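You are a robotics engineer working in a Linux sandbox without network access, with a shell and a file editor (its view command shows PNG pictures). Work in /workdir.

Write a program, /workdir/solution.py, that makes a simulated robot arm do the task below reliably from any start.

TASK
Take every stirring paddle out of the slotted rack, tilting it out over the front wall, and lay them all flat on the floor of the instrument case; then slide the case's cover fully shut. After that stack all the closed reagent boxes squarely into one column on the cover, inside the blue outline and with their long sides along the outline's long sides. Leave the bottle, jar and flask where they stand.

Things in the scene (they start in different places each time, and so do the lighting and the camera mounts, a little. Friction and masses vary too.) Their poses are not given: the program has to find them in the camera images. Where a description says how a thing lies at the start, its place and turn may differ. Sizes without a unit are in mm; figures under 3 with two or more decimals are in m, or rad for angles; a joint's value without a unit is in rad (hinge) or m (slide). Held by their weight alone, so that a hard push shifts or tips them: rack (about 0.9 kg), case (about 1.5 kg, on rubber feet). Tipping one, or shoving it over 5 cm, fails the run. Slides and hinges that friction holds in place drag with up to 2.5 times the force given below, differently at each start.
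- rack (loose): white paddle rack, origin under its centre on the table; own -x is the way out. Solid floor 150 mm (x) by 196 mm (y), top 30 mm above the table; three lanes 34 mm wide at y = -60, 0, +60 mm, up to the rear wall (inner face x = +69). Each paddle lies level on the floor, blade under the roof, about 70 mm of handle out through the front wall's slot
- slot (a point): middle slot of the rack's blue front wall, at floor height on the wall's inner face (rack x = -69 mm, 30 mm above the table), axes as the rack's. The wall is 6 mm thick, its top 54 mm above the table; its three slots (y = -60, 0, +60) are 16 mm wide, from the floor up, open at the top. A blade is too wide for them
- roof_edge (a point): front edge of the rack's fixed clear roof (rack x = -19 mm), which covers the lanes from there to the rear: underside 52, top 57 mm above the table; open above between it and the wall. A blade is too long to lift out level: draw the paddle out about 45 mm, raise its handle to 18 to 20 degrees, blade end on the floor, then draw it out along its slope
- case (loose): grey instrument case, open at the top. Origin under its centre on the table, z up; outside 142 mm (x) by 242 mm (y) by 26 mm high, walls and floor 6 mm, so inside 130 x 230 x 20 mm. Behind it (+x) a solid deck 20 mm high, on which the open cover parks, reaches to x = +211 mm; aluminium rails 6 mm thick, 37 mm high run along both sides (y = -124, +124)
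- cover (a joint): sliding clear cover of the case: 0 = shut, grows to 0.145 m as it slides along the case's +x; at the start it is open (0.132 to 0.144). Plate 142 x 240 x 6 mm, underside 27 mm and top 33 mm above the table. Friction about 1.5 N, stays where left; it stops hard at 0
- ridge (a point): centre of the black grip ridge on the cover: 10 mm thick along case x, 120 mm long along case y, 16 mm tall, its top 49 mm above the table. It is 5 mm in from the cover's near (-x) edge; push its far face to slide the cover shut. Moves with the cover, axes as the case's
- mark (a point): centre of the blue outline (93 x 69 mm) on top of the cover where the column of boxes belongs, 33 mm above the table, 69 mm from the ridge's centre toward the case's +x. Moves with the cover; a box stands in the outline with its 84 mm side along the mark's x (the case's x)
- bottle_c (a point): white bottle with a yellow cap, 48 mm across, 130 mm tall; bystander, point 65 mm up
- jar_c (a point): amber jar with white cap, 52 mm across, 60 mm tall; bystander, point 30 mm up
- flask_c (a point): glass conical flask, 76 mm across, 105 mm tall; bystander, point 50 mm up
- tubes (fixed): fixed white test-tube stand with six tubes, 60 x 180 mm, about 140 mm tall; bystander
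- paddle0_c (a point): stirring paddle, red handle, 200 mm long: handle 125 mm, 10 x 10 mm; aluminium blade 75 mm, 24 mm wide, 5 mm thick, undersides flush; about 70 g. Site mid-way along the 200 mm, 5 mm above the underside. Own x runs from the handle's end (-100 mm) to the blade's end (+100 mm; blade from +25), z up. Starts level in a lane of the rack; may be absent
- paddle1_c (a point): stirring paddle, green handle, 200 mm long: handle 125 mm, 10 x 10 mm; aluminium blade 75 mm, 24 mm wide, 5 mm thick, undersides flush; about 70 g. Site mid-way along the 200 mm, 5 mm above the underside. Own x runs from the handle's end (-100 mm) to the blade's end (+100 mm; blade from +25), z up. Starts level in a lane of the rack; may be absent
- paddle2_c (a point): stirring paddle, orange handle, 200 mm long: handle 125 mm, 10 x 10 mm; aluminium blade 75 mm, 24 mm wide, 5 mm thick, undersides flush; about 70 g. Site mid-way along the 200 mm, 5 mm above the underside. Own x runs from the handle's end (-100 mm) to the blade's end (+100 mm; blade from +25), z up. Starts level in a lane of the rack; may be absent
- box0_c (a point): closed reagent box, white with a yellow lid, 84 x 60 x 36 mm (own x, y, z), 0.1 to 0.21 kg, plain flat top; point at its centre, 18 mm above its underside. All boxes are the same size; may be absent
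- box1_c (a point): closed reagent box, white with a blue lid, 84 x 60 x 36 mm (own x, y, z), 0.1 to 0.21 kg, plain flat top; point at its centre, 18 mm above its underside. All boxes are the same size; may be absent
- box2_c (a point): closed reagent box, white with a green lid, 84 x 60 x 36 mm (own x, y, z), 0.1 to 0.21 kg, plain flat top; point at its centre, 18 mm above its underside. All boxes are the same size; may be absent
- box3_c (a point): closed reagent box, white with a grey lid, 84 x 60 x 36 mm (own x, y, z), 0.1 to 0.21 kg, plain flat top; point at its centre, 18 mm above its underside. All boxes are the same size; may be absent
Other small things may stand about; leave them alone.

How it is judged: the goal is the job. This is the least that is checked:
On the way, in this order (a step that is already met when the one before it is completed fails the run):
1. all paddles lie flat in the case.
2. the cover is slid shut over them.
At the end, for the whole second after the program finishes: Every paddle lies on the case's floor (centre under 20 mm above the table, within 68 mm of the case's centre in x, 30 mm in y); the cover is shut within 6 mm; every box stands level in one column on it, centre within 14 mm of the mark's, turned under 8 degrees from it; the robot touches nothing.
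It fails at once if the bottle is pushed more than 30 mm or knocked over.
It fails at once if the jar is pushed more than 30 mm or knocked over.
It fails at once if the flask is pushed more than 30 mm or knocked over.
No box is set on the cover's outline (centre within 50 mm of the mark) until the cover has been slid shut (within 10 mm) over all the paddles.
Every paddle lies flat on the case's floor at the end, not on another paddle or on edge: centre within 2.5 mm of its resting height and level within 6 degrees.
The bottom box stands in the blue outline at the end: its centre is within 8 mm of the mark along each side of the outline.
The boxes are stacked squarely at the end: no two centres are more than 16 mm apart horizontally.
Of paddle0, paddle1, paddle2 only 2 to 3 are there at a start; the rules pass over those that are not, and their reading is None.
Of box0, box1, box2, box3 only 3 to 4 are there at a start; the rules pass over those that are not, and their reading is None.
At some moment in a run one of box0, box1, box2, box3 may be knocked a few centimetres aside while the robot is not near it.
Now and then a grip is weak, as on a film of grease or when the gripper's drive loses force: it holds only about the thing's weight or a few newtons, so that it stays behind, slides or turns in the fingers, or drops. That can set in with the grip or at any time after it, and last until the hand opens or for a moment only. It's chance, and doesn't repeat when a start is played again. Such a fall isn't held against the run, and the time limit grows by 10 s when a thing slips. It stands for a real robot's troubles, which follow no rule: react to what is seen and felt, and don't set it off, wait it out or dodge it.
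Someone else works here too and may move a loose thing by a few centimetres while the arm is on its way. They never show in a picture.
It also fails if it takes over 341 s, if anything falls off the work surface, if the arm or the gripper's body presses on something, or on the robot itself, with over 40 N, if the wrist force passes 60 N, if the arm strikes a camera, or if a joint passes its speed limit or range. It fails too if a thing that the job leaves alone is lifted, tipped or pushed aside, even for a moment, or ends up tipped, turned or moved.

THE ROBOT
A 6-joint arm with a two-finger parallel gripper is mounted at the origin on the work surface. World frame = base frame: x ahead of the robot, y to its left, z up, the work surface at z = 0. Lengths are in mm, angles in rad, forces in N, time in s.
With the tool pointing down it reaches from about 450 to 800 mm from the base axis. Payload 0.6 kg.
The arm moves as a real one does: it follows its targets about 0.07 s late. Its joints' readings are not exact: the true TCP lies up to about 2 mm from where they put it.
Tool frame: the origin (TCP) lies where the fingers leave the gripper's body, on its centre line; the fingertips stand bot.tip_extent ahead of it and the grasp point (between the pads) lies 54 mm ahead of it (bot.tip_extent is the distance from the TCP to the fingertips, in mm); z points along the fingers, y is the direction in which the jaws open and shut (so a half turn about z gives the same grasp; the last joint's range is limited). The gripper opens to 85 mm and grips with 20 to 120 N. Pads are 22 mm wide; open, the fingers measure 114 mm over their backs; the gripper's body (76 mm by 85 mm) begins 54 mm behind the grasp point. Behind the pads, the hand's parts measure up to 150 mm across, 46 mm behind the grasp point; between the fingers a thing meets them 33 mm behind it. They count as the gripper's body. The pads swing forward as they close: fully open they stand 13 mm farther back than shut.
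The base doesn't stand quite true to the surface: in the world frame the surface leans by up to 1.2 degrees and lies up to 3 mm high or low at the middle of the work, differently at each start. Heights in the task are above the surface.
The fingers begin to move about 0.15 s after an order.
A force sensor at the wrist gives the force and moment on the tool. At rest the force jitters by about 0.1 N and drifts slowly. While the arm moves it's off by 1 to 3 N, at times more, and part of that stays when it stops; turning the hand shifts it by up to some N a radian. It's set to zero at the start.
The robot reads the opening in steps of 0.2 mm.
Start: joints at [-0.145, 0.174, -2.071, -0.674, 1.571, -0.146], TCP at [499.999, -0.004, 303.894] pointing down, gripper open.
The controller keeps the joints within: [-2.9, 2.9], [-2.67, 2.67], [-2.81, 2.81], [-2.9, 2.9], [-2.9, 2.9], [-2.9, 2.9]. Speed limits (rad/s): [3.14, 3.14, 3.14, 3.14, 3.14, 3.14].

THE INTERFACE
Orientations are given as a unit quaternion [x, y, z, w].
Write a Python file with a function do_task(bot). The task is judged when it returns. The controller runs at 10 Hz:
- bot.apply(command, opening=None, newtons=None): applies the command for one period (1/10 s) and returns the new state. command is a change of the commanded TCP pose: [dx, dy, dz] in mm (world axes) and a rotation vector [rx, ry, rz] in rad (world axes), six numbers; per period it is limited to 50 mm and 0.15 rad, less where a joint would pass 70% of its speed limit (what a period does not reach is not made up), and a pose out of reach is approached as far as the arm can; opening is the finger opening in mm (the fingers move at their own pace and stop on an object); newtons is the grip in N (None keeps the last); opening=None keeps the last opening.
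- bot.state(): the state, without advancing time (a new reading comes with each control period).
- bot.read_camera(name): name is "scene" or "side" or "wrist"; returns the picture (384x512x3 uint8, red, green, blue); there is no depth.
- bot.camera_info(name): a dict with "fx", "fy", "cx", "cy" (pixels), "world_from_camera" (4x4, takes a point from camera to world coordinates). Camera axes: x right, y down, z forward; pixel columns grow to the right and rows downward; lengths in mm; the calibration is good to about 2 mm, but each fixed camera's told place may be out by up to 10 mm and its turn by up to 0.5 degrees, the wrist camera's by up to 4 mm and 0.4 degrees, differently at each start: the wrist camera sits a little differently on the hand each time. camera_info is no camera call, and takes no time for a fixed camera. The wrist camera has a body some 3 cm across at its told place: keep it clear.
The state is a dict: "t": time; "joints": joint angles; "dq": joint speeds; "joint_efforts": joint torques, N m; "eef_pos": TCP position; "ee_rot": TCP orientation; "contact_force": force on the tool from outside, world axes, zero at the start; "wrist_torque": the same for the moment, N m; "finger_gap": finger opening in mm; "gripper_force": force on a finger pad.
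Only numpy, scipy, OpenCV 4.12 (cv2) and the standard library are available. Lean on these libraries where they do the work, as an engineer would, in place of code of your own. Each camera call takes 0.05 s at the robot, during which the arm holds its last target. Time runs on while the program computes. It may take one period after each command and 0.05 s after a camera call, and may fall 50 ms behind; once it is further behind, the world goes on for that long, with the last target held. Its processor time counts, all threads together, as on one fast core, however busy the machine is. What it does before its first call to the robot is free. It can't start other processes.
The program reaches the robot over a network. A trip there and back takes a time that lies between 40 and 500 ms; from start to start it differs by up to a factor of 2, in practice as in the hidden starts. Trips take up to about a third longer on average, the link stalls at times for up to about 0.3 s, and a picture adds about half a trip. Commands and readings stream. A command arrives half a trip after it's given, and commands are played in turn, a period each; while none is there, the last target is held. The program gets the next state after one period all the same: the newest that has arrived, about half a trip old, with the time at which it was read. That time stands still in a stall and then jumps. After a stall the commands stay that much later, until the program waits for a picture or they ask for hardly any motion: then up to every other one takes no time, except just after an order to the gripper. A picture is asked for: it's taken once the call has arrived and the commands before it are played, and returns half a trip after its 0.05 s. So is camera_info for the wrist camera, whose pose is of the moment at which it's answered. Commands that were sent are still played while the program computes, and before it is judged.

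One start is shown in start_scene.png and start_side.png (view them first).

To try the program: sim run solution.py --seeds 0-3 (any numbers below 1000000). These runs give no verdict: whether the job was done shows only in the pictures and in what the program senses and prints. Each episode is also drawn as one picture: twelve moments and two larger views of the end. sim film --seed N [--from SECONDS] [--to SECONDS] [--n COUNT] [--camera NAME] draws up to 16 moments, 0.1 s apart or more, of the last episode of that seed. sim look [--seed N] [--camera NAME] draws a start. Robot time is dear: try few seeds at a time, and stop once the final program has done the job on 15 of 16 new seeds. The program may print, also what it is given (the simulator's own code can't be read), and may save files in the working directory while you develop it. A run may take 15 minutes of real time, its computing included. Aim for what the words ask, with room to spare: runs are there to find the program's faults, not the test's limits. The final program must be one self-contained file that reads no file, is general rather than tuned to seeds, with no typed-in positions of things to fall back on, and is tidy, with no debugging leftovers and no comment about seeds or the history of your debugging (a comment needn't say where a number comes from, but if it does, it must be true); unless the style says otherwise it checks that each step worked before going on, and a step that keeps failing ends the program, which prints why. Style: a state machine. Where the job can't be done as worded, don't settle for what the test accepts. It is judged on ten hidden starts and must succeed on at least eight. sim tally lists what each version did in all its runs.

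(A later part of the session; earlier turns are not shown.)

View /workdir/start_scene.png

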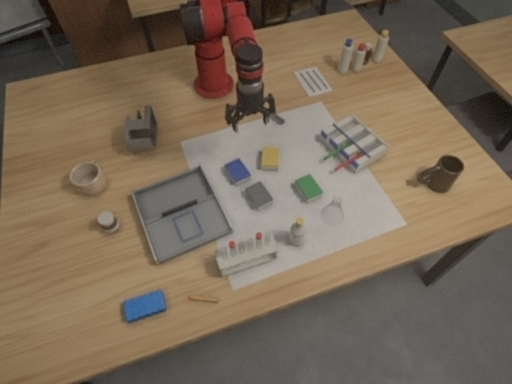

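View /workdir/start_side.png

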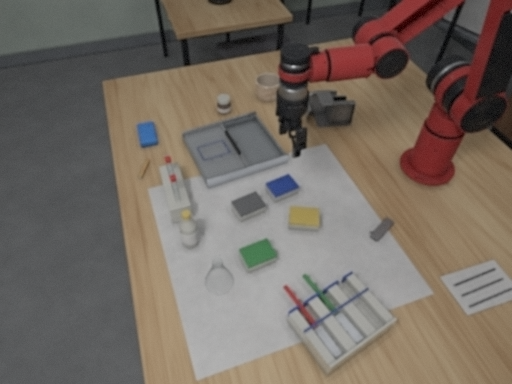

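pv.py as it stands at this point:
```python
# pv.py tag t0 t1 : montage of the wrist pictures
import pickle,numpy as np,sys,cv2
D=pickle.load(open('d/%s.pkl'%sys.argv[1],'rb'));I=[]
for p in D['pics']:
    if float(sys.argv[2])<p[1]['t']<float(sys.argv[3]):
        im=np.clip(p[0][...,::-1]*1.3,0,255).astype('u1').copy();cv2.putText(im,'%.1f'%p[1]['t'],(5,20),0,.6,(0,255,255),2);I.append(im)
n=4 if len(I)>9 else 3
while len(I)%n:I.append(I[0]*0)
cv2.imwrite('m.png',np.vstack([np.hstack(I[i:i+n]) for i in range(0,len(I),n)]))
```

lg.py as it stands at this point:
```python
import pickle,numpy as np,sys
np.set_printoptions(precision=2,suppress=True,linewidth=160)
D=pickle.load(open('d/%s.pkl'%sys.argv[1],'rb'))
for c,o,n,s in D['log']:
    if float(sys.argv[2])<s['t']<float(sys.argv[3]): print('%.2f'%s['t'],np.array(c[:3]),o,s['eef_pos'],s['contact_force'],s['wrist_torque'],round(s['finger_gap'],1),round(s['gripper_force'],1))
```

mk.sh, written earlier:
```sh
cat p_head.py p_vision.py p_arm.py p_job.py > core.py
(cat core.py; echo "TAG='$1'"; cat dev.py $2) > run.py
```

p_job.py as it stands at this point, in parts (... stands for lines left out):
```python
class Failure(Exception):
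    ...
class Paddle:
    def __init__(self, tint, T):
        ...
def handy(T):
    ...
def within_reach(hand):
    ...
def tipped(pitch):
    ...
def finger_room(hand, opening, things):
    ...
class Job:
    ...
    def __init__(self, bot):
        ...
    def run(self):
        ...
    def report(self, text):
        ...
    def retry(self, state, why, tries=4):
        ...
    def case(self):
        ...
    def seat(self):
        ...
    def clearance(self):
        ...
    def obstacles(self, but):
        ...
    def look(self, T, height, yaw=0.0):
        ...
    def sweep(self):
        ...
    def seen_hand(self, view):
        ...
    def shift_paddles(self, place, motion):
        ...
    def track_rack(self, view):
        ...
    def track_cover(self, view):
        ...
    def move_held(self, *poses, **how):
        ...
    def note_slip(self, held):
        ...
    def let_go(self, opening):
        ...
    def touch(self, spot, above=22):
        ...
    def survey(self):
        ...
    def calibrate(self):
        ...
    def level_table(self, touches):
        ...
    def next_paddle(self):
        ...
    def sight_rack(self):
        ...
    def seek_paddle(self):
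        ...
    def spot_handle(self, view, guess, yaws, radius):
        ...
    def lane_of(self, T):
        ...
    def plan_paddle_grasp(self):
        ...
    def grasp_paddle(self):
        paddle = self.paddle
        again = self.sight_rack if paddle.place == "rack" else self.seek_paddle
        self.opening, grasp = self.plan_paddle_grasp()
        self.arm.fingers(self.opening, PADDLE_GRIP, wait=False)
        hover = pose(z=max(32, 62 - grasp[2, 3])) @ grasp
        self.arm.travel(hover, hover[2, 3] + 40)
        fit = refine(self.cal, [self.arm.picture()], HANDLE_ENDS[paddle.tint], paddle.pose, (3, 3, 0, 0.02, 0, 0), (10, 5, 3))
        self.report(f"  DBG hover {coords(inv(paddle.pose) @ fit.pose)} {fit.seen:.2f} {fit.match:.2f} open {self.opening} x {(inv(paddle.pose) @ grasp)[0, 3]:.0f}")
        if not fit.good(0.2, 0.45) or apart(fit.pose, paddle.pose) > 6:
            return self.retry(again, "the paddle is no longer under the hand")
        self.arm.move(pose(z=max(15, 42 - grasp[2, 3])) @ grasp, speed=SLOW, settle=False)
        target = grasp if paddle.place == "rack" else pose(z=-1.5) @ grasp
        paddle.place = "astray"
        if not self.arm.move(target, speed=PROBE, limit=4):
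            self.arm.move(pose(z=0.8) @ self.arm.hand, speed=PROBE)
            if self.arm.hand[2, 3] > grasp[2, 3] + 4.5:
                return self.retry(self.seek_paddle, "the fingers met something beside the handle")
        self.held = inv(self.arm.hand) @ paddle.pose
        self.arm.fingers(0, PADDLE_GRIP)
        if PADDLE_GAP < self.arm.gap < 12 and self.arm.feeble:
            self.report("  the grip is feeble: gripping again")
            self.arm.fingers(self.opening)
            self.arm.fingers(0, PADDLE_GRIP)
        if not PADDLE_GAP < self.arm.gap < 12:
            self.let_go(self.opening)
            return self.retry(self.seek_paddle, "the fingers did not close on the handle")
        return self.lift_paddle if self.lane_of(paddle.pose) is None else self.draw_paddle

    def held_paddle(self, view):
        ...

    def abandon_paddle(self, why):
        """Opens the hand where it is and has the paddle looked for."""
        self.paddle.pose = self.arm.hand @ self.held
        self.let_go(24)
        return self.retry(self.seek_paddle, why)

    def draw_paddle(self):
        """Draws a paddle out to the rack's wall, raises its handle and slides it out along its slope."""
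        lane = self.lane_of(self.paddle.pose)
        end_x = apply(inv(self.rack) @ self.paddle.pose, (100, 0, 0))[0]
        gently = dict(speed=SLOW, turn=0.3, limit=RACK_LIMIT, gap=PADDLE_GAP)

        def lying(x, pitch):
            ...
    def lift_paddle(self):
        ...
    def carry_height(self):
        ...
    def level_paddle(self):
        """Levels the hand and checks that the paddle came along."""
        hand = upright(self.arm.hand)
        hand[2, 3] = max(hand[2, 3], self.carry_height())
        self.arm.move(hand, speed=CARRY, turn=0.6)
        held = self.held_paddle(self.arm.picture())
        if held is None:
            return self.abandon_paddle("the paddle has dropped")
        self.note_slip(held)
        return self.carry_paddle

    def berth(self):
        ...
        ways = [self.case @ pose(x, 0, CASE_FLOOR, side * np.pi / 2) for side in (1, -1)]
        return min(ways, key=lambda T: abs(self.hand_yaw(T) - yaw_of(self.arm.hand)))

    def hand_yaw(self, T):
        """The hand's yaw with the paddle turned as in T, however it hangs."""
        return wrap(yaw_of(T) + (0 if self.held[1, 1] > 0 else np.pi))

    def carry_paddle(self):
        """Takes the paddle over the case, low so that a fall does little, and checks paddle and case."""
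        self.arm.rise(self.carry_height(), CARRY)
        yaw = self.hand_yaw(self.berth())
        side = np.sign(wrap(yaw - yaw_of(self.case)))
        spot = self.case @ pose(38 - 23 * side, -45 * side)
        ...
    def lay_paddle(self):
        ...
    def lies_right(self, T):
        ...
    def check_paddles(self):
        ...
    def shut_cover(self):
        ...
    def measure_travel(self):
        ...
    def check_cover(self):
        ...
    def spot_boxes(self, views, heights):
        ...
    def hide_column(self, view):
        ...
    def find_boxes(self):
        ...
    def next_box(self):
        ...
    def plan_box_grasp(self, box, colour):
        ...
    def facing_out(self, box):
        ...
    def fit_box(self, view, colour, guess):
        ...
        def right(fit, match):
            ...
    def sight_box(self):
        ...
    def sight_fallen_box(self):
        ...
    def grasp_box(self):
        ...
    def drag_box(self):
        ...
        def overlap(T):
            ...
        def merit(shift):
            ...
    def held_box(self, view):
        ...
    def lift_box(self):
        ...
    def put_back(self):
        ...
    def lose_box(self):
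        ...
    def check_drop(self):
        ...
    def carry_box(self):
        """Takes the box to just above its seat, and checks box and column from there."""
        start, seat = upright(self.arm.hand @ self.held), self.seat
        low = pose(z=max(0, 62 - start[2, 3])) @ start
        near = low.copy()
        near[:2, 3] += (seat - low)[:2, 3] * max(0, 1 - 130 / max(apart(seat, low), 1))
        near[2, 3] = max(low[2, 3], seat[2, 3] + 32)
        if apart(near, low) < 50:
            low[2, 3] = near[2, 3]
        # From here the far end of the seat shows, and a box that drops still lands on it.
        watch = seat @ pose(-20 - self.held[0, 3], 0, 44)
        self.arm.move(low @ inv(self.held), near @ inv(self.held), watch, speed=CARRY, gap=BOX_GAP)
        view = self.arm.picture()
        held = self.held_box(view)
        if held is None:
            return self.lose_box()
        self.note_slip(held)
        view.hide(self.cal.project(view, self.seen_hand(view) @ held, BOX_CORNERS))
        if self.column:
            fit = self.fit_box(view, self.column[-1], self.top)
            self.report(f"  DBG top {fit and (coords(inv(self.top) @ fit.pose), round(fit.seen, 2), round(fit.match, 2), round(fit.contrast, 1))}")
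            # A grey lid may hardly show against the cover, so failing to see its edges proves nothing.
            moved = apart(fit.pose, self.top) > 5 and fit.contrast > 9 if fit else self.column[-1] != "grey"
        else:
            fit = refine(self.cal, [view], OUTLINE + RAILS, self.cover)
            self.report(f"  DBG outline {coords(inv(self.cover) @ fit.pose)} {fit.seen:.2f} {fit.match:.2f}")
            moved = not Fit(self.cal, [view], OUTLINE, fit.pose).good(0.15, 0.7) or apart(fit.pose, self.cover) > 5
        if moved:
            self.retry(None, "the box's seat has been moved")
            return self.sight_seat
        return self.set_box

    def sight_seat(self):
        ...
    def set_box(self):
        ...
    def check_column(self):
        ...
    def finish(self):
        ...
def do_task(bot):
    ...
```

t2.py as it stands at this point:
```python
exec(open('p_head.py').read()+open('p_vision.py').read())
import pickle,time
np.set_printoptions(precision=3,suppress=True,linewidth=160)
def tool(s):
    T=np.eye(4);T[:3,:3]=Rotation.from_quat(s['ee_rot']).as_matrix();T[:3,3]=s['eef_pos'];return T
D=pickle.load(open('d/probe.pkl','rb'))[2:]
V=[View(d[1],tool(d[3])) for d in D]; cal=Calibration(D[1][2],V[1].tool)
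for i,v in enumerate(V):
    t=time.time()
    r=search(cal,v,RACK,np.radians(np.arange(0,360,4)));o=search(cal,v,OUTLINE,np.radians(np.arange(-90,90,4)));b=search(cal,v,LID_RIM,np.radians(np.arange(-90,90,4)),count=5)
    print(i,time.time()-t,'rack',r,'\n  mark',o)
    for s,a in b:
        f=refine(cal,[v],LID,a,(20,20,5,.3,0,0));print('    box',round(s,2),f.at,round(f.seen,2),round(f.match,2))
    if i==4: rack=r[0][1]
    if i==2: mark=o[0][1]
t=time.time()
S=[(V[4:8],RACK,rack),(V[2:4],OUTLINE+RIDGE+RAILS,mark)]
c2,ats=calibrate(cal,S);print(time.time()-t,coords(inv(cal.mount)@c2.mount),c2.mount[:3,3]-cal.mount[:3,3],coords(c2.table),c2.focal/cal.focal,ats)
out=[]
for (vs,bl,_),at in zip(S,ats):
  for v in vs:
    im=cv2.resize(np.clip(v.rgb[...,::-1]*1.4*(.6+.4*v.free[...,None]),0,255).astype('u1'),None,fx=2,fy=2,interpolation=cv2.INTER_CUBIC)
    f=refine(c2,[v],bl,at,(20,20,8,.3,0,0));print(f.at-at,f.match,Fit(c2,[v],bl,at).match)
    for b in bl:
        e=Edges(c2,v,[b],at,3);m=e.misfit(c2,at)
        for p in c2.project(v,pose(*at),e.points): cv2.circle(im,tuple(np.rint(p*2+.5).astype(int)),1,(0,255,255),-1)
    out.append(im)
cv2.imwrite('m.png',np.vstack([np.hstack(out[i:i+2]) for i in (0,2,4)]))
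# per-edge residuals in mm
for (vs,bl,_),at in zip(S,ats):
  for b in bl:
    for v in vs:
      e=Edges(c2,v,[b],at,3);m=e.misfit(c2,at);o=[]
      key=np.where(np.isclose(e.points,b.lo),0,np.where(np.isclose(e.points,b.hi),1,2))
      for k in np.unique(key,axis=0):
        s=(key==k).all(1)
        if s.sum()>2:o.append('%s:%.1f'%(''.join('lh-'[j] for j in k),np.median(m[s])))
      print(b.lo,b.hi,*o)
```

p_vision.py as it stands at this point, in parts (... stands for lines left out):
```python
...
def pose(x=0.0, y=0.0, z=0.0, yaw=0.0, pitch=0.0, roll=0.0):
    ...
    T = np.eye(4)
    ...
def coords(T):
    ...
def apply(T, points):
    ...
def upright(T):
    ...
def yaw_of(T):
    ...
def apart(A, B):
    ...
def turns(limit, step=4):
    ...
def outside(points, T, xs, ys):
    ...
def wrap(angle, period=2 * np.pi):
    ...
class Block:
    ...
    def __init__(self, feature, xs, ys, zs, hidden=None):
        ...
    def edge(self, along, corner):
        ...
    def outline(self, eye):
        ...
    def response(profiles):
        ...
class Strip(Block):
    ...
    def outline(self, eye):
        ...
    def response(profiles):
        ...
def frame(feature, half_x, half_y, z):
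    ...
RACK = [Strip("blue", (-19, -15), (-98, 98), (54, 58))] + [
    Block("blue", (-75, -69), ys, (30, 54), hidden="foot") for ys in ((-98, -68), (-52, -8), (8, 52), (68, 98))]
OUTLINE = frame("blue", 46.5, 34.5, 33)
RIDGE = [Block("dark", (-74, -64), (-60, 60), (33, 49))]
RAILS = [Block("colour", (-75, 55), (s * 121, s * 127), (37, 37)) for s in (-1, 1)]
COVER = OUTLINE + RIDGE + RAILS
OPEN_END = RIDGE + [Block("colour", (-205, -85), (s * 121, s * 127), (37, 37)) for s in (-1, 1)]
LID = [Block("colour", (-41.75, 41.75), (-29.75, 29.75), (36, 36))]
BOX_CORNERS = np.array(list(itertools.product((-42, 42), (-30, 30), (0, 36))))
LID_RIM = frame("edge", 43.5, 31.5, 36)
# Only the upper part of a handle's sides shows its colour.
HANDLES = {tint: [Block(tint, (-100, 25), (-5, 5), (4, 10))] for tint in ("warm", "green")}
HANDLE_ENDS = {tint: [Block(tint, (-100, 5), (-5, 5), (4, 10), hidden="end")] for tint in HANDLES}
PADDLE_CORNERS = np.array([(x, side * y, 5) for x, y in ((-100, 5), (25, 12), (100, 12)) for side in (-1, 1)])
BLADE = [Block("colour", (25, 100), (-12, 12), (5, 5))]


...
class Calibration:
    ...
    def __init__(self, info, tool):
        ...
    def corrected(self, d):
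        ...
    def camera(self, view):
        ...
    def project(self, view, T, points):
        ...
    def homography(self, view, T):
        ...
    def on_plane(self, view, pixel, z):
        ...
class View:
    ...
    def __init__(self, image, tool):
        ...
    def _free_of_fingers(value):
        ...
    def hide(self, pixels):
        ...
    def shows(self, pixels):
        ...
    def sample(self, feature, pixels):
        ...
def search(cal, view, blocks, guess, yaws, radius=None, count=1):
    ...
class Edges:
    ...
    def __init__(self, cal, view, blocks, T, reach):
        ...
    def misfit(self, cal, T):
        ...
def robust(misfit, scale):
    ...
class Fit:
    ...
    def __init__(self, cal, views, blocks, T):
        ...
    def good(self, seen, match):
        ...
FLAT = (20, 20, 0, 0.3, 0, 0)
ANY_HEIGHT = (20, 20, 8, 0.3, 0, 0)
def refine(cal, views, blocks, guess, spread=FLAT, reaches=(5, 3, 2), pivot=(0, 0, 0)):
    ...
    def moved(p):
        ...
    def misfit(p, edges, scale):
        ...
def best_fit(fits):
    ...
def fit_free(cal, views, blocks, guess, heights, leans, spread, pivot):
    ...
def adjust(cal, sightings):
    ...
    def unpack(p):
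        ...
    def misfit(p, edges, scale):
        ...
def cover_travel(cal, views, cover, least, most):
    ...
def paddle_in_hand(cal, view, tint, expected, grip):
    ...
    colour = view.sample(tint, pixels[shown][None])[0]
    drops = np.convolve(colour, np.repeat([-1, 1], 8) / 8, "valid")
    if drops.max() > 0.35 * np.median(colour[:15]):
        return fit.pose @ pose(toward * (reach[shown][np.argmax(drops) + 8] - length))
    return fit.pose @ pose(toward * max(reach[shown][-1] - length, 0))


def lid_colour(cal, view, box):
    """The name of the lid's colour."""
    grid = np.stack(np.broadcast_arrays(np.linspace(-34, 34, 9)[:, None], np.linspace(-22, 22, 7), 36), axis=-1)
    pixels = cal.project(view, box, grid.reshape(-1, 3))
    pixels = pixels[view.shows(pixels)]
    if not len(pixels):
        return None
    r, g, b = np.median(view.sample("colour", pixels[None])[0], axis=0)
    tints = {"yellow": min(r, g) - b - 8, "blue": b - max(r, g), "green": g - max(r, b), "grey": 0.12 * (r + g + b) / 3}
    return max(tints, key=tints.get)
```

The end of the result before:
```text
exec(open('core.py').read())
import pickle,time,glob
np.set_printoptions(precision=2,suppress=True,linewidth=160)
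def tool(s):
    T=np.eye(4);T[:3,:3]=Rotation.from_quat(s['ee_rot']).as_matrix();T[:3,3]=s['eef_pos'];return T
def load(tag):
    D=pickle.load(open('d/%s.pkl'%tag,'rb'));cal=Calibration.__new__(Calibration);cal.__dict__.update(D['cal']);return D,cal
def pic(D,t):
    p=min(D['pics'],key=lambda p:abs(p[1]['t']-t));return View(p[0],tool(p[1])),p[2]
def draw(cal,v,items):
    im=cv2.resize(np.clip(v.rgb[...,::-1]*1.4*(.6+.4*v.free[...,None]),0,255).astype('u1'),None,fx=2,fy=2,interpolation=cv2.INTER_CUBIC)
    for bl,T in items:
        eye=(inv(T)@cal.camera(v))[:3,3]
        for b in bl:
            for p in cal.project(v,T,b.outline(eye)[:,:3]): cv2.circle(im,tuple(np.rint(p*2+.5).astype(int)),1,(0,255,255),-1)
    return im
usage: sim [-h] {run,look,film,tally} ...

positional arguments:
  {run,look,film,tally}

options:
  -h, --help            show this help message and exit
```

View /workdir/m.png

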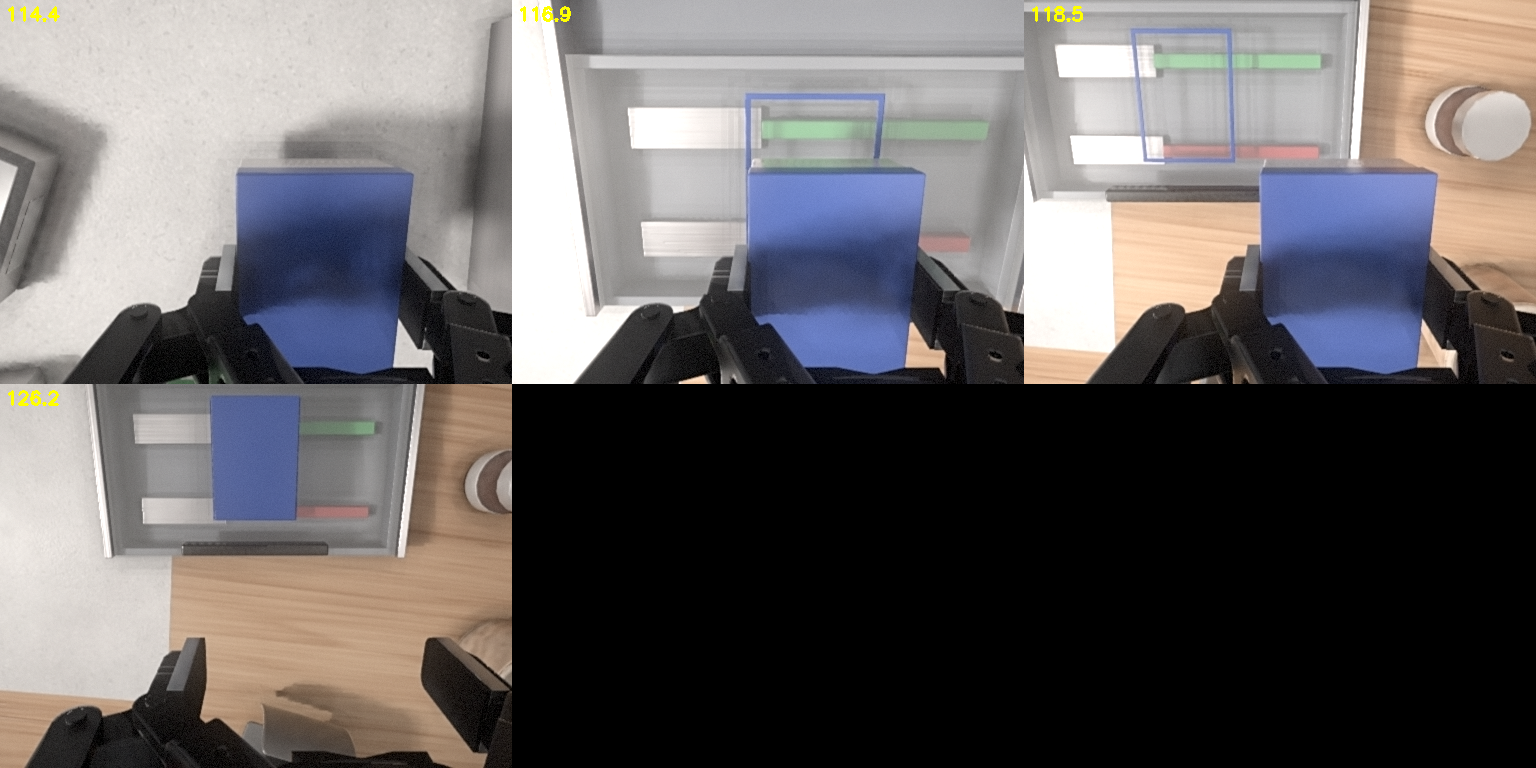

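```bash
cd /workdir; sed -i 's/Fit(self.cal, \[view\], OUTLINE, fit.pose).good(0.15, 0.7)/Fit(self.cal, [view], OUTLINE, fit.pose).good(0.15, 0.5)/' p_job.py
cat > inj.py <<'E'

# ---- dev fault injection: (state, nth entry, periods after entry, opening, duration)
_cnt=Counter(); _act=[]
_rep=Job.report
def _r(s,text):
    _rep(s,text); _cnt[text]+=1
    for f in FAULTS.get(_key[0],[]):
        if f[0]==text and f[1]==_cnt[text]: _act.append([f[2],f[3],f[4]])
Job.report=_r
_key=[0]
_ap=_Rec.apply
def _a(s,c,o=None,n=None):
    _key[0]=int(s.b.camera_info('scene')['world_from_camera'][0][3]*1000)%100000
    if o is not None: s.last=o
    for a in _act:
        a[0]-=1
        if a[0]==0: o=a[1]; print('   INJECT at',s.b.state()['t'])
        if a[0]==-a[2]: o=s.last
    return _ap(s,c,o,n)
_Rec.apply=_a
E
cat > fa.py <<'E'
FAULTS={27100:[('carry_paddle',1,14,16,4),('carry_box',2,8,68,4)],
 52140:[('draw_paddle',1,48,16,4),('carry_box',2,17,68,4)]}
E
sh mk.sh f "fa.py inj.py"; sim run run.py --seeds 6 > f1.txt; sed -n '1,400p' f1.txt | cut -c1-170 | awk '/INJECT/{n=32} n>0{print;n--} /^seed|peaks|done|giving|Trace|Error/{print}'
```

```text
seed 6: ran (202.69 s, 4.12 s of it while the program computed)
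  peaks (forces smoothed over 0.04 s; joint_speed as a share of its limit): {'wrist_N': 26.44, 'joint_speed': 0.48}; upsets: ['box0 knocked at 21.8 s']
       INJECT at 47.8
      50.8 s    the paddle has dropped
      50.8 s  seek_paddle
      56.6 s    DBG cover [ 0.68 -0.59  0.  ] 0.49 0.95 16.2
      56.6 s    DBG seek [ 555.26 -116.2    38.49   -1.55   -0.22    0.  ] 1.00 0.99 [2, 16]
      56.6 s    DBG spot grey 0.62 [470.73  -0.81   0.     0.23   0.     0.  ] 1.00 1.00 16.3
      56.6 s    DBG spot blue 0.71 [628.81   7.85   0.    -0.18   0.     0.  ] 1.00 1.00 19.1
      56.6 s    DBG spot green 0.38 [480.   115.75   0.    -0.04   0.     0.  ] 0.63 0.88 17.2
      56.6 s    DBG spot grey 0.52 [470.56  -1.43   0.     0.23   0.     0.  ] 1.00 0.94 14.5
      56.6 s  grasp_paddle
      59.8 s    DBG hover [-0.  -0.5  0.  -0.   0.   0. ] 0.78 1.00 open 30 x -46
      63.1 s  lift_paddle
      65.0 s  level_paddle
      66.5 s    DBG held [ 1.   -0.67 -0.01 -0.    0.01 -0.  ] f=79 gap=7.2
      66.5 s  carry_paddle
      68.4 s    DBG held [ 1.03 -0.48  0.05 -0.    0.02 -0.  ] f=79 gap=7.2
      68.4 s    DBG cover [0.52 0.76 0.01] 0.55 0.86 13.7
      68.4 s  lay_paddle
      72.6 s    DBG laid at 0.8
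      73.6 s  check_paddles
      75.5 s    DBG cover [-0.78 -0.13 -0.  ] 0.63 0.78 10.3
      75.5 s    DBG lies [-34.37  -0.65   6.     1.57   0.     0.  ] 1.00 1.00 blade 1.00 1.00
      75.5 s  next_paddle
      75.5 s  sight_rack
      78.5 s    DBG rack [-0.03 -0.04 -0.  ] 0.85 1.00 0.97 8.2
      78.5 s    DBG lane [-41.39  61.2    0.01] 0.93 0.84
      78.5 s  grasp_paddle
      80.1 s    DBG hover [-0.01 -1.29  0.   -0.01  0.    0.  ] 0.79 0.85 open 30 x -55
      83.3 s  draw_paddle
      89.9 s  level_paddle
      91.5 s    DBG held [ 0.51 -0.32  0.06 -0.   -0.02 -0.  ] f=79 gap=7.2
      91.5 s  carry_paddle
       INJECT at 152.4333
     155.6 s    the box has dropped
     155.6 s    boxes keep dropping
     155.6 s  check_drop
     155.6 s  check_column
     157.2 s    DBG cover [0.47 0.2  0.  ] 1.00 0.92 16.3
     157.2 s    DBG column (array([-14.03,  67.9 ,   0.  ,  -0.  ,   0.  ,   0.  ]), 1.0, 0.85, np.float64(12.5))
     157.2 s    the top box stands off the mark
     157.2 s  grasp_box
     157.2 s    DBG box grey room 9.0 open 78 [ 0.  0. 10.  0.  0.  0.] at [ 513.54 -168.87   69.     -0.06    0.      0.  ]
     159.0 s    DBG hover [ 3.24  1.68 -3.2  -0.    0.    0.  ] 0.78 0.70
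     164.4 s    the fingers did not close on the box
     164.4 s  sight_box
     165.9 s  grasp_box
     165.9 s    DBG box grey room 9.0 open 78 [ 0.  0. 10.  0.  0.  0.] at [ 515.13 -167.16   69.     -0.05    0.      0.  ]
     167.6 s    DBG hover [ 1.95  2.55 -4.92 -0.    0.    0.  ] 0.79 0.50
     173.2 s    the fingers did not close on the box
     173.2 s  sight_box
     174.8 s  grasp_box
     174.8 s    DBG box grey room 9.0 open 78 [ 0.  0. 10.  0.  0.  0.] at [ 515.55 -166.79   69.     -0.04    0.      0.  ]
     176.5 s    DBG hover [ 1.43  1.86 -5.82 -0.    0.    0.  ] 0.79 0.57
     181.9 s    the fingers did not close on the box
     181.9 s  sight_box
     183.5 s  grasp_box
     183.5 s    DBG box grey room 9.0 open 78 [ 0.  0. 10.  0.  0.  0.] at [ 515.62 -166.47   69.     -0.03    0.      0.  ]
     185.4 s    DBG hover [ 1.46  2.04 -5.05 -0.01  0.    0.  ] 0.79 0.59
     191.0 s    the fingers did not close on the box
     191.0 s  sight_box
     192.7 s  grasp_box
     192.7 s    DBG box grey room 9.0 open 78 [ 0.  0. 10.  0.  0.  0.] at [ 515.63 -165.2    69.     -0.04    0.      0.  ]
     194.5 s    DBG hover [ 1.43  0.27 -6.27  0.    0.    0.  ] 0.79 0.54
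     199.9 s    the fingers did not close on the box
     199.9 s  giving up: the fingers did not close on the box
seed 6 drawn, picture: /workdir/pics/film_29_6.png
```

```bash
cd /workdir; python3 pv.py f_27100 150 169; python3 lg.py f_27100 151.5 156|cut -c1-140; sim film --seed 6 --from 151.8 --to 154.8 --n 12 --camera side
```

View /workdir/m.png

```text
151.56 [0. 0. 0.] None [472.09  -2.07 112.26] [-0.    0.54 -1.53] [ 0.02  0.   -0.02] 58.5 80.6
151.84 [ 0.01 -0.    1.01] None [472.06  -2.06 112.23] [-0.26  0.28 -1.65] [ 0.04  0.02 -0.01] 58.5 80.6
151.93 [ 0.04 -0.04  4.26] None [471.89  -2.07 112.28] [-0.31  0.03 -1.68] [ 0.01  0.02 -0.01] 58.5 80.6
152.03 [ 0.31 -1.03  8.64] None [471.58  -2.05 114.16] [-0.74  0.11 -2.59] [ 0.01  0.04 -0.01] 58.5 80.6
152.13 [ 1.02 -4.1  11.49] None [471.63  -2.4  120.36] [-0.73  0.7  -2.93] [ 0.02  0.06 -0.02] 58.5 80.6
152.23 [ 2.07 -8.79 11.33] None [471.94  -4.53 130.48] [-1.06  0.25 -2.07] [ 0.04  0.06 -0.  ] 58.5 80.6
152.34 [  3.1  -13.43   8.93] None [473.55 -11.13 143.18] [-0.63  0.67 -1.36] [ 0.06  0.01 -0.02] 58.5 80.6
152.43 [  3.74 -16.38   6.77] None [476.18 -21.05 153.06] [-0.42  1.74 -0.83] [ 0.08 -0.01 -0.02] 58.5 80.6
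152.54 [  3.94 -17.29   6.1 ] 68 [479.74 -37.17 161.56] [ 0.66  0.83 -1.57] [ 0.06 -0.01 -0.02] 58.5 80.6
152.64 [  3.84 -17.34   5.87] None [483.32 -54.12 167.57] [ 0.13  0.69 -1.83] [ 0.04  0.01 -0.02] 58.5 80.6
152.74 [  3.46 -17.54   5.04] None [487.23 -71.57 173.53] [-0.19  0.66 -0.56] [ 0.03  0.02 -0.02] 66.6 0.0
152.83 [  2.8  -17.89   3.6 ] None [490.78 -87.61 178.81] [-0.3   1.03 -0.24] [ 0.03  0.01 -0.02] 68.1 0.0
152.93 [  2.08 -18.28   2.01] 0 [ 493.9  -105.21  183.17] [-0.7   1.   -0.71] [ 0.02  0.01 -0.02] 68.1 0.0
153.03 [  1.54 -18.56   0.83] None [ 496.31 -123.22  186.31] [ 0.07 -0.05 -0.38] [ 0.01  0.03 -0.01] 68.1 0.0
153.12 [  1.31 -18.68   0.32] None [ 497.94 -135.7   188.59] [ 0.27 -1.87  1.07] [-0.16  0.01  0.  ] 62.2 0.0
153.22 [  1.27 -18.71   0.23] None [ 498.55 -145.14  187.29] [ 0.24  0.7  -0.68] [ 0.07  0.04 -0.01] 48.7 0.0
153.34 [0. 0. 0.] None [ 501.06 -169.82  188.49] [-0.19  0.24 -0.43] [ 0.01  0.   -0.01] 29.7 0.0
153.43 [0. 0. 0.] None [ 501.77 -185.56  188.24] [-0.46 -0.14 -0.76] [-0.05 -0.   -0.01] 17.2 0.0
153.48 [0. 0. 0.] None [ 501.88 -192.05  188.68] [-0.55 -3.13 -0.05] [-0.24  0.04 -0.02] 8.5 0.0
153.48 [0. 0. 0.] None [ 501.88 -192.05  188.68] [-0.55 -3.13 -0.05] [-0.24  0.04 -0.02] 8.5 0.0
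153.74 [0. 0. 0.] None [ 502.38 -189.83  188.23] [-0.24  0.4  -0.57] [ 0.02  0.02 -0.01] 0.0 0.0
153.84 [0. 0. 0.] None [ 502.57 -189.83  188.48] [-0.23  0.28 -0.25] [ 0.01  0.   -0.01] 0.0 0.0
154.17 [0. 0. 0.] 85 [ 502.61 -189.85  188.47] [-0.38  0.29 -0.16] [ 0.01  0.01 -0.01] 0.0 0.0
154.25 [0. 0. 0.] None [ 502.64 -189.87  188.49] [-0.11  0.32 -0.07] [ 0.01  0.01 -0.  ] 0.0 0.0
154.35 [0. 0. 0.] None [ 502.68 -189.9   188.54] [-0.27  0.31 -0.1 ] [ 0.    0.02 -0.  ] 7.2 0.0
154.47 [0. 0. 0.] None [ 502.71 -189.91  188.55] [-0.17  0.28 -0.06] [ 0.01  0.02 -0.01] 24.6 0.0
154.56 [0. 0. 0.] None [ 502.72 -189.92  188.57] [-0.19  0.25 -0.3 ] [ 0.    0.02 -0.01] 38.2 0.0
154.67 [0. 0. 0.] None [ 502.72 -189.92  188.57] [-0.27  0.25 -0.12] [-0.    0.02 -0.01] 54.4 0.0
154.77 [0. 0. 0.] None [ 502.73 -189.92  188.58] [-0.16  0.31 -0.11] [ 0.01  0.02 -0.02] 68.9 0.0
154.85 [0. 0. 0.] None [ 502.73 -189.92  188.58] [-0.14  0.27 -0.21] [ 0.    0.02 -0.01] 80.0 0.0
154.96 [0. 0. 0.] None [ 502.75 -189.93  188.61] [-0.14  0.3  -0.16] [ 0.01  0.02 -0.  ] 85.0 0.0
155.04 [ 0.02 -0.01  1.87] None [ 502.74 -189.92  188.58] [-0.18  0.2  -0.32] [ 0.01  0.03 -0.02] 85.0 0.0
155.12 [ 0.05 -0.02  5.62] None [ 502.74 -189.92  188.61] [-0.22  0.25 -0.23] [ 0.02  0.01 -0.  ] 85.0 0.0
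155.26 [ 0.07 -0.02  7.5 ] None [ 502.25 -189.7   191.61] [-0.78  0.86 -0.89] [ 0.02  0.03 -0.01] 85.0 0.0
155.37 [ 0.07 -0.02  7.5 ] None [ 502.81 -189.99  199.83] [-0.32  0.47 -0.42] [ 0.01  0.03 -0.02] 85.0 0.0
155.46 [ 0.05 -0.02  5.62] None [ 503.11 -190.1   207.45] [-0.17  0.2  -0.1 ] [ 0.01  0.01 -0.01] 85.0 0.0
155.57 [ 0.02 -0.01  1.87] None [ 503.27 -190.18  215.02] [0.04 0.14 0.1 ] [ 0.01  0.   -0.02] 85.0 0.0
155.66 [0. 0. 0.] 85 [ 503.43 -190.25  218.75] [-0.2   0.34  0.18] [ 0.02 -0.   -0.01] 85.0 0.0
155.77 [-0.42 -0.54  1.08] None [ 503.01 -190.05  218.82] [-0.12  0.02 -0.25] [ 0.01  0.   -0.01] 85.0 0.0
155.86 [-1.97 -2.51  4.46] None [ 502.69 -190.04  218.65] [-0.44  0.07 -0.38] [ 0.01  0.01 -0.02] 85.0 0.0
155.96 [-4.7  -5.98  9.51] None [ 501.17 -191.13  220.31] [-0.22  0.77 -1.03] [ 0.04  0.02 -0.01] 85.0 0.0
picture: /workdir/pics/part_0_6.png
```

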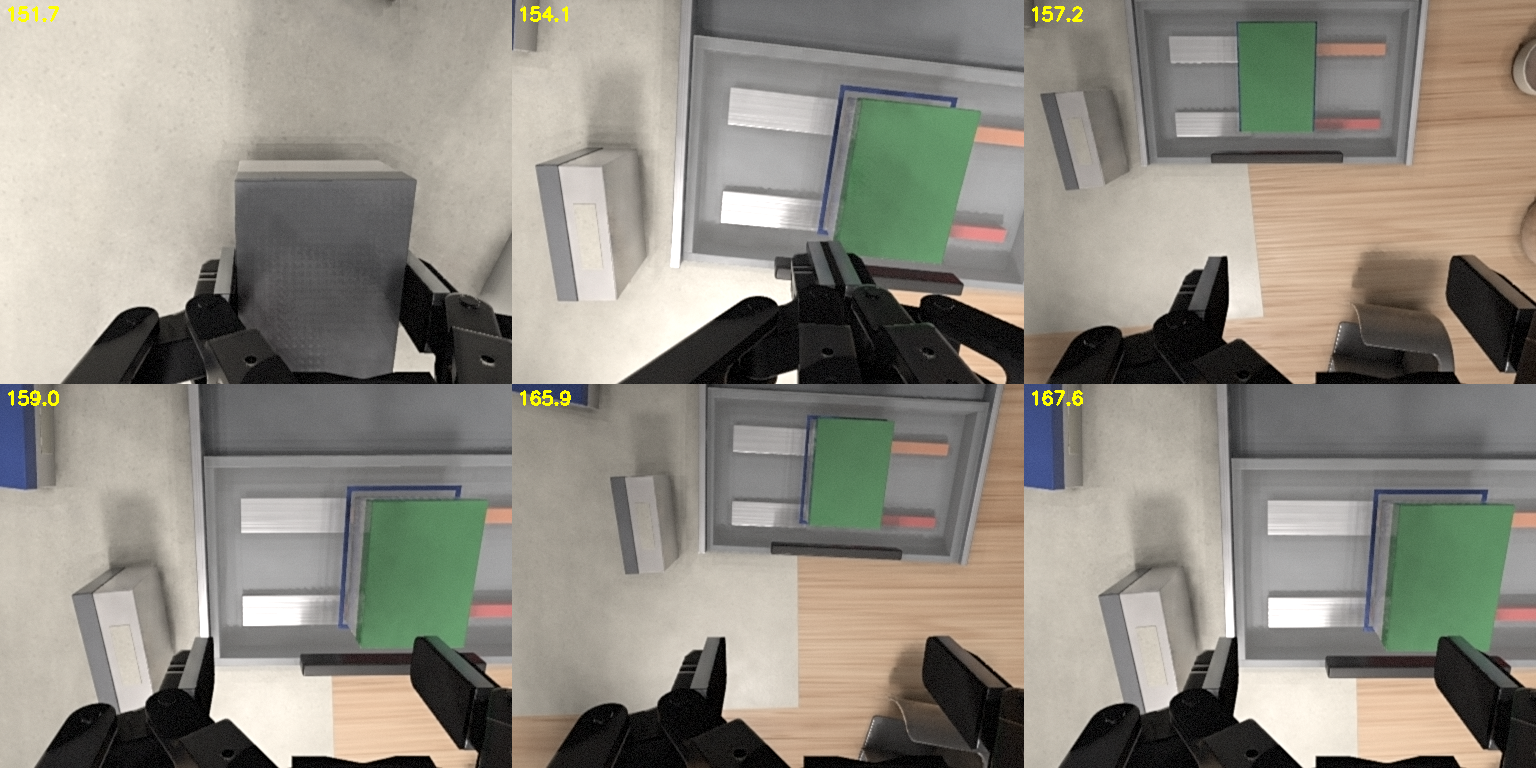

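```bash
cd /workdir; cat > wk.py <<'E'
import pickle,glob,numpy as np,sys
for f in sorted(glob.glob('d/%s*.pkl'%(sys.argv[1] if len(sys.argv)>1 else ''))):
    D=pickle.load(open(f,'rb'))
    if 'log' not in D: continue
    seg=[];cur=None
    for c,o,n,s in D['log']:
        if o is not None:
            if cur: seg.append(cur)
            cur=[] if o==0 else None
        if cur is not None: cur.append((s['t'],s['finger_gap'],s['gripper_force'],s['eef_pos'][2]))
    k=0
    for g in seg:
        g=np.array(g)
        held=g[(g[:,2]>1)&(g[:,1]>4)]
        if len(held)<4: continue
        k+=1
        g=g[g[:,0]>held[0,0]+0.45]
        w=g[g[:,2]<55]
        if len(w): print(f,'grip',k,'from %.1f to %.1f'%(held[0,0],g[-1,0]),'weak %.1f-%.1f n=%d'%(w[0,0],w[-1,0],len(w)),'f med %.1f min %.1f'%(np.median(w[:,2]),w[:,2].min()),'gap %.1f..%.1f'%(w[0,1],w[-1,1]))
    print(f,k,'grips')
E
python3 wk.py
```

```text
d/a_18037.pkl 8 grips
d/b_23731.pkl grip 1 from 39.2 to 55.6 weak 39.7-45.4 n=56 f med 23.2 min 23.1 gap 9.2..9.2
d/b_23731.pkl 6 grips
d/b_30854.pkl grip 7 from 189.7 to 197.6 weak 190.2-197.6 n=72 f med 36.9 min 36.9 gap 59.4..59.4
d/b_30854.pkl 7 grips
d/b_6975.pkl grip 2 from 69.0 to 78.5 weak 75.0-75.4 n=5 f med 10.2 min 0.8 gap 9.7..10.0
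d/b_6975.pkl 3 grips
d/b_9789.pkl grip 2 from 68.9 to 72.1 weak 69.4-70.5 n=12 f med 7.6 min 6.1 gap 9.7..9.3
d/b_9789.pkl grip 5 from 153.3 to 161.6 weak 154.6-161.6 n=67 f med 31.2 min 31.2 gap 59.4..59.4
d/b_9789.pkl grip 7 from 191.8 to 196.2 weak 193.0-193.0 n=1 f med 11.2 min 11.2 gap 59.9..59.9
d/b_9789.pkl 11 grips
d/c_18037.pkl grip 3 from 91.1 to 95.2 weak 91.5-95.2 n=36 f med 0.0 min 0.0 gap 9.8..-0.0
d/c_18037.pkl 3 grips
d/c_23731.pkl 6 grips
d/c_27100.pkl grip 2 from 64.8 to 69.1 weak 65.3-69.1 n=38 f med 0.0 min 0.0 gap 9.8..0.0
d/c_27100.pkl 7 grips
d/c_37495.pkl grip 6 from 188.0 to 196.0 weak 188.5-196.0 n=71 f med 49.9 min 49.9 gap 59.0..59.0
d/c_37495.pkl 6 grips
d/c_6975.pkl grip 1 from 40.6 to 55.1 weak 47.8-47.8 n=1 f med 21.3 min 21.3 gap 9.3..9.3
d/c_6975.pkl 6 grips
d/c_92929.pkl 7 grips
d/d_18037.pkl 7 grips
d/d_27100.pkl 0 grips
d/d_28432.pkl 0 grips
d/d_52140.pkl 0 grips
d/d_92929.pkl 0 grips
d/e_26766.pkl 6 grips
d/e_27100.pkl grip 2 from 66.5 to 67.0 weak 67.0-67.0 n=1 f med 9.3 min 9.3 gap 9.7..9.7
d/e_27100.pkl grip 4 from 116.6 to 124.4 weak 117.1-124.4 n=70 f med 32.3 min 32.3 gap 59.4..59.4
d/e_27100.pkl 7 grips
d/e_28432.pkl grip 2 from 63.1 to 63.6 weak 63.6-63.6 n=1 f med 2.1 min 2.1 gap 10.0..10.0
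d/e_28432.pkl grip 3 from 64.5 to 80.4 weak 70.3-70.4 n=2 f med 6.0 min 4.2 gap 9.7..9.8
d/e_28432.pkl 7 grips
d/e_52140.pkl 5 grips
d/e_92929.pkl 7 grips
d/e_95230.pkl 5 grips
d/f_27100.pkl 5 grips
d/p2_60178.pkl 0 grips
```

```bash
cd /workdir; python3 - <<'E'
import re
v=open('p_vision.py').read()
v=v.replace('''# Only the upper part of a handle's sides shows its colour.''','''# A toppled box, by its height: the face that is up, whose +y side is the lid's rim.
TOPPLED = {tall: [Block("colour", (-half, half), ys, (tall, tall)) for ys in ((-18, 9), (9, 18))]
           for tall, half in ((60, 42), (84, 30))}
TOPPLED_RIM = {tall: frame("edge", half + 1.5, 19.5, tall) for tall, half in ((60, 42), (84, 30))}
# Only the upper part of a handle's sides shows its colour.''')
i=v.index('def lid_colour')
v=v[:i]+'''def patch_colour(cal, view, T, xs, ys, z):
    """The median red, green and blue of a rectangle in T's frame; black if it does not show."""
    grid = np.stack(np.broadcast_arrays(np.linspace(*xs, 9)[:, None], np.linspace(*ys, 7), z), axis=-1)
    pixels = cal.project(view, T, grid.reshape(-1, 3))
    pixels = pixels[view.shows(pixels)]
    return np.median(view.sample("colour", pixels[None])[0], axis=0) if len(pixels) else np.zeros(3)


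def colour_name(rgb):
    """Which of the lids' colours this is."""
    r, g, b = rgb
    tints = {"yellow": min(r, g) - b - 8, "blue": b - max(r, g), "green": g - max(r, b), "grey": 0.12 * rgb.mean()}
    return max(tints, key=tints.get) if rgb.any() else None


def lid_colour(cal, view, box):
    return colour_name(patch_colour(cal, view, box, (-34, 34), (-22, 22), 36))


def fit_toppled(cal, view, colour, tall, guess):
    """The fit of a toppled box, either way round, whose lid's rim has the colour; or None."""
    for way in (guess, guess @ pose(yaw=np.pi)):
        fit = refine(cal, [view], TOPPLED[tall], way)
        rim, body = (patch_colour(cal, view, fit.pose, (-25, 25), ys, tall) for ys in ((12, 15), (-14, 5)))
        if fit.good(0.7, 0.8) and colour_name(rim) == colour and colour_name(body) == "grey" and rim.min() < 0.8 * body.min():
            return fit
    return None
'''
open('p_vision.py','w').write(v)
E
sh mk.sh g; cat > t6.py <<'E'
exec(open('off.py').read())
D,cal=load('f_27100')
ims=[]
for t in (157.2,165.9):
  v,j=pic(D,t)
  for tall in (60,84):
    t0=time.time()
    for sc,g in search(cal,v,TOPPLED_RIM[tall],pose(),turns(90,5),count=4):
        f=refine(cal,[v],TOPPLED[tall],g);f2=refine(cal,[v],TOPPLED[tall],g@pose(yaw=np.pi));ft=fit_toppled(cal,v,'grey',tall,g)
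        print(t,tall,round(sc,2),coords(g),round(f.match,2),round(f2.match,2),ft and (coords(ft.pose),ft.contrast))
        if ft: ims.append(draw(cal,v,[(TOPPLED[tall],ft.pose)]))
    print(time.time()-t0)
cv2.imwrite('m.png',np.hstack(ims))
E
python3 t6.py
```

View /workdir/m.png

```text
157.2 60 0.56 [481.06 -59.96   0.     0.09   0.     0.  ] 0.84 0.57 (array([481.82, -60.1 ,   0.  ,   0.05,   0.  ,   0.  ]), np.float64(11.660089006610946))
157.2 60 0.51 [ 522.95 -164.31    0.      1.48    0.      0.  ] 0.55 0.51 None
157.2 60 0.42 [ 445.19 -249.86    0.      1.48    0.      0.  ] 0.73 0.66 None
157.2 60 0.4 [ 523.42 -250.68    0.     -0.09    0.      0.  ] 0.48 0.53 None
0.22486615180969238
157.2 84 0.56 [ 521.2  -178.69    0.      1.57    0.      0.  ] 0.54 0.51 None
157.2 84 0.45 [ 545.4  -238.04    0.      1.48    0.      0.  ] 0.46 0.59 None
157.2 84 0.43 [493.08 -73.29   0.     0.09   0.     0.  ] 0.45 0.54 None
157.2 84 0.39 [ 501.39 -236.19    0.      1.48    0.      0.  ] 0.59 0.53 None
0.2193748950958252
165.9 60 0.55 [482.01 -59.65   0.     0.     0.     0.  ] 0.81 0.65 (array([481.92, -60.29,   0.  ,   0.05,   0.  ,   0.  ]), np.float64(11.392547060461606))
165.9 60 0.48 [ 523.19 -160.59    0.      1.48    0.      0.  ] 0.58 0.44 None
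165.9 60 0.4 [ 445.96 -240.16    0.      1.48    0.      0.  ] 0.64 0.66 None
165.9 60 0.39 [ 564.61 -306.75    0.      1.48    0.      0.  ] 0.6 0.7 None
0.20520925521850586
165.9 84 0.5 [ 522.81 -173.85    0.      1.48    0.      0.  ] 0.58 0.68 None
165.9 84 0.45 [ 524.55 -153.92    0.      1.48    0.      0.  ] 0.5 0.51 None
165.9 84 0.42 [ 334.83 -169.31    0.      1.57    0.      0.  ] 0.47 0.48 None
165.9 84 0.39 [ 486.83 -171.31    0.     -1.57    0.      0.  ] 0.78 0.64 None
0.23634815216064453
```

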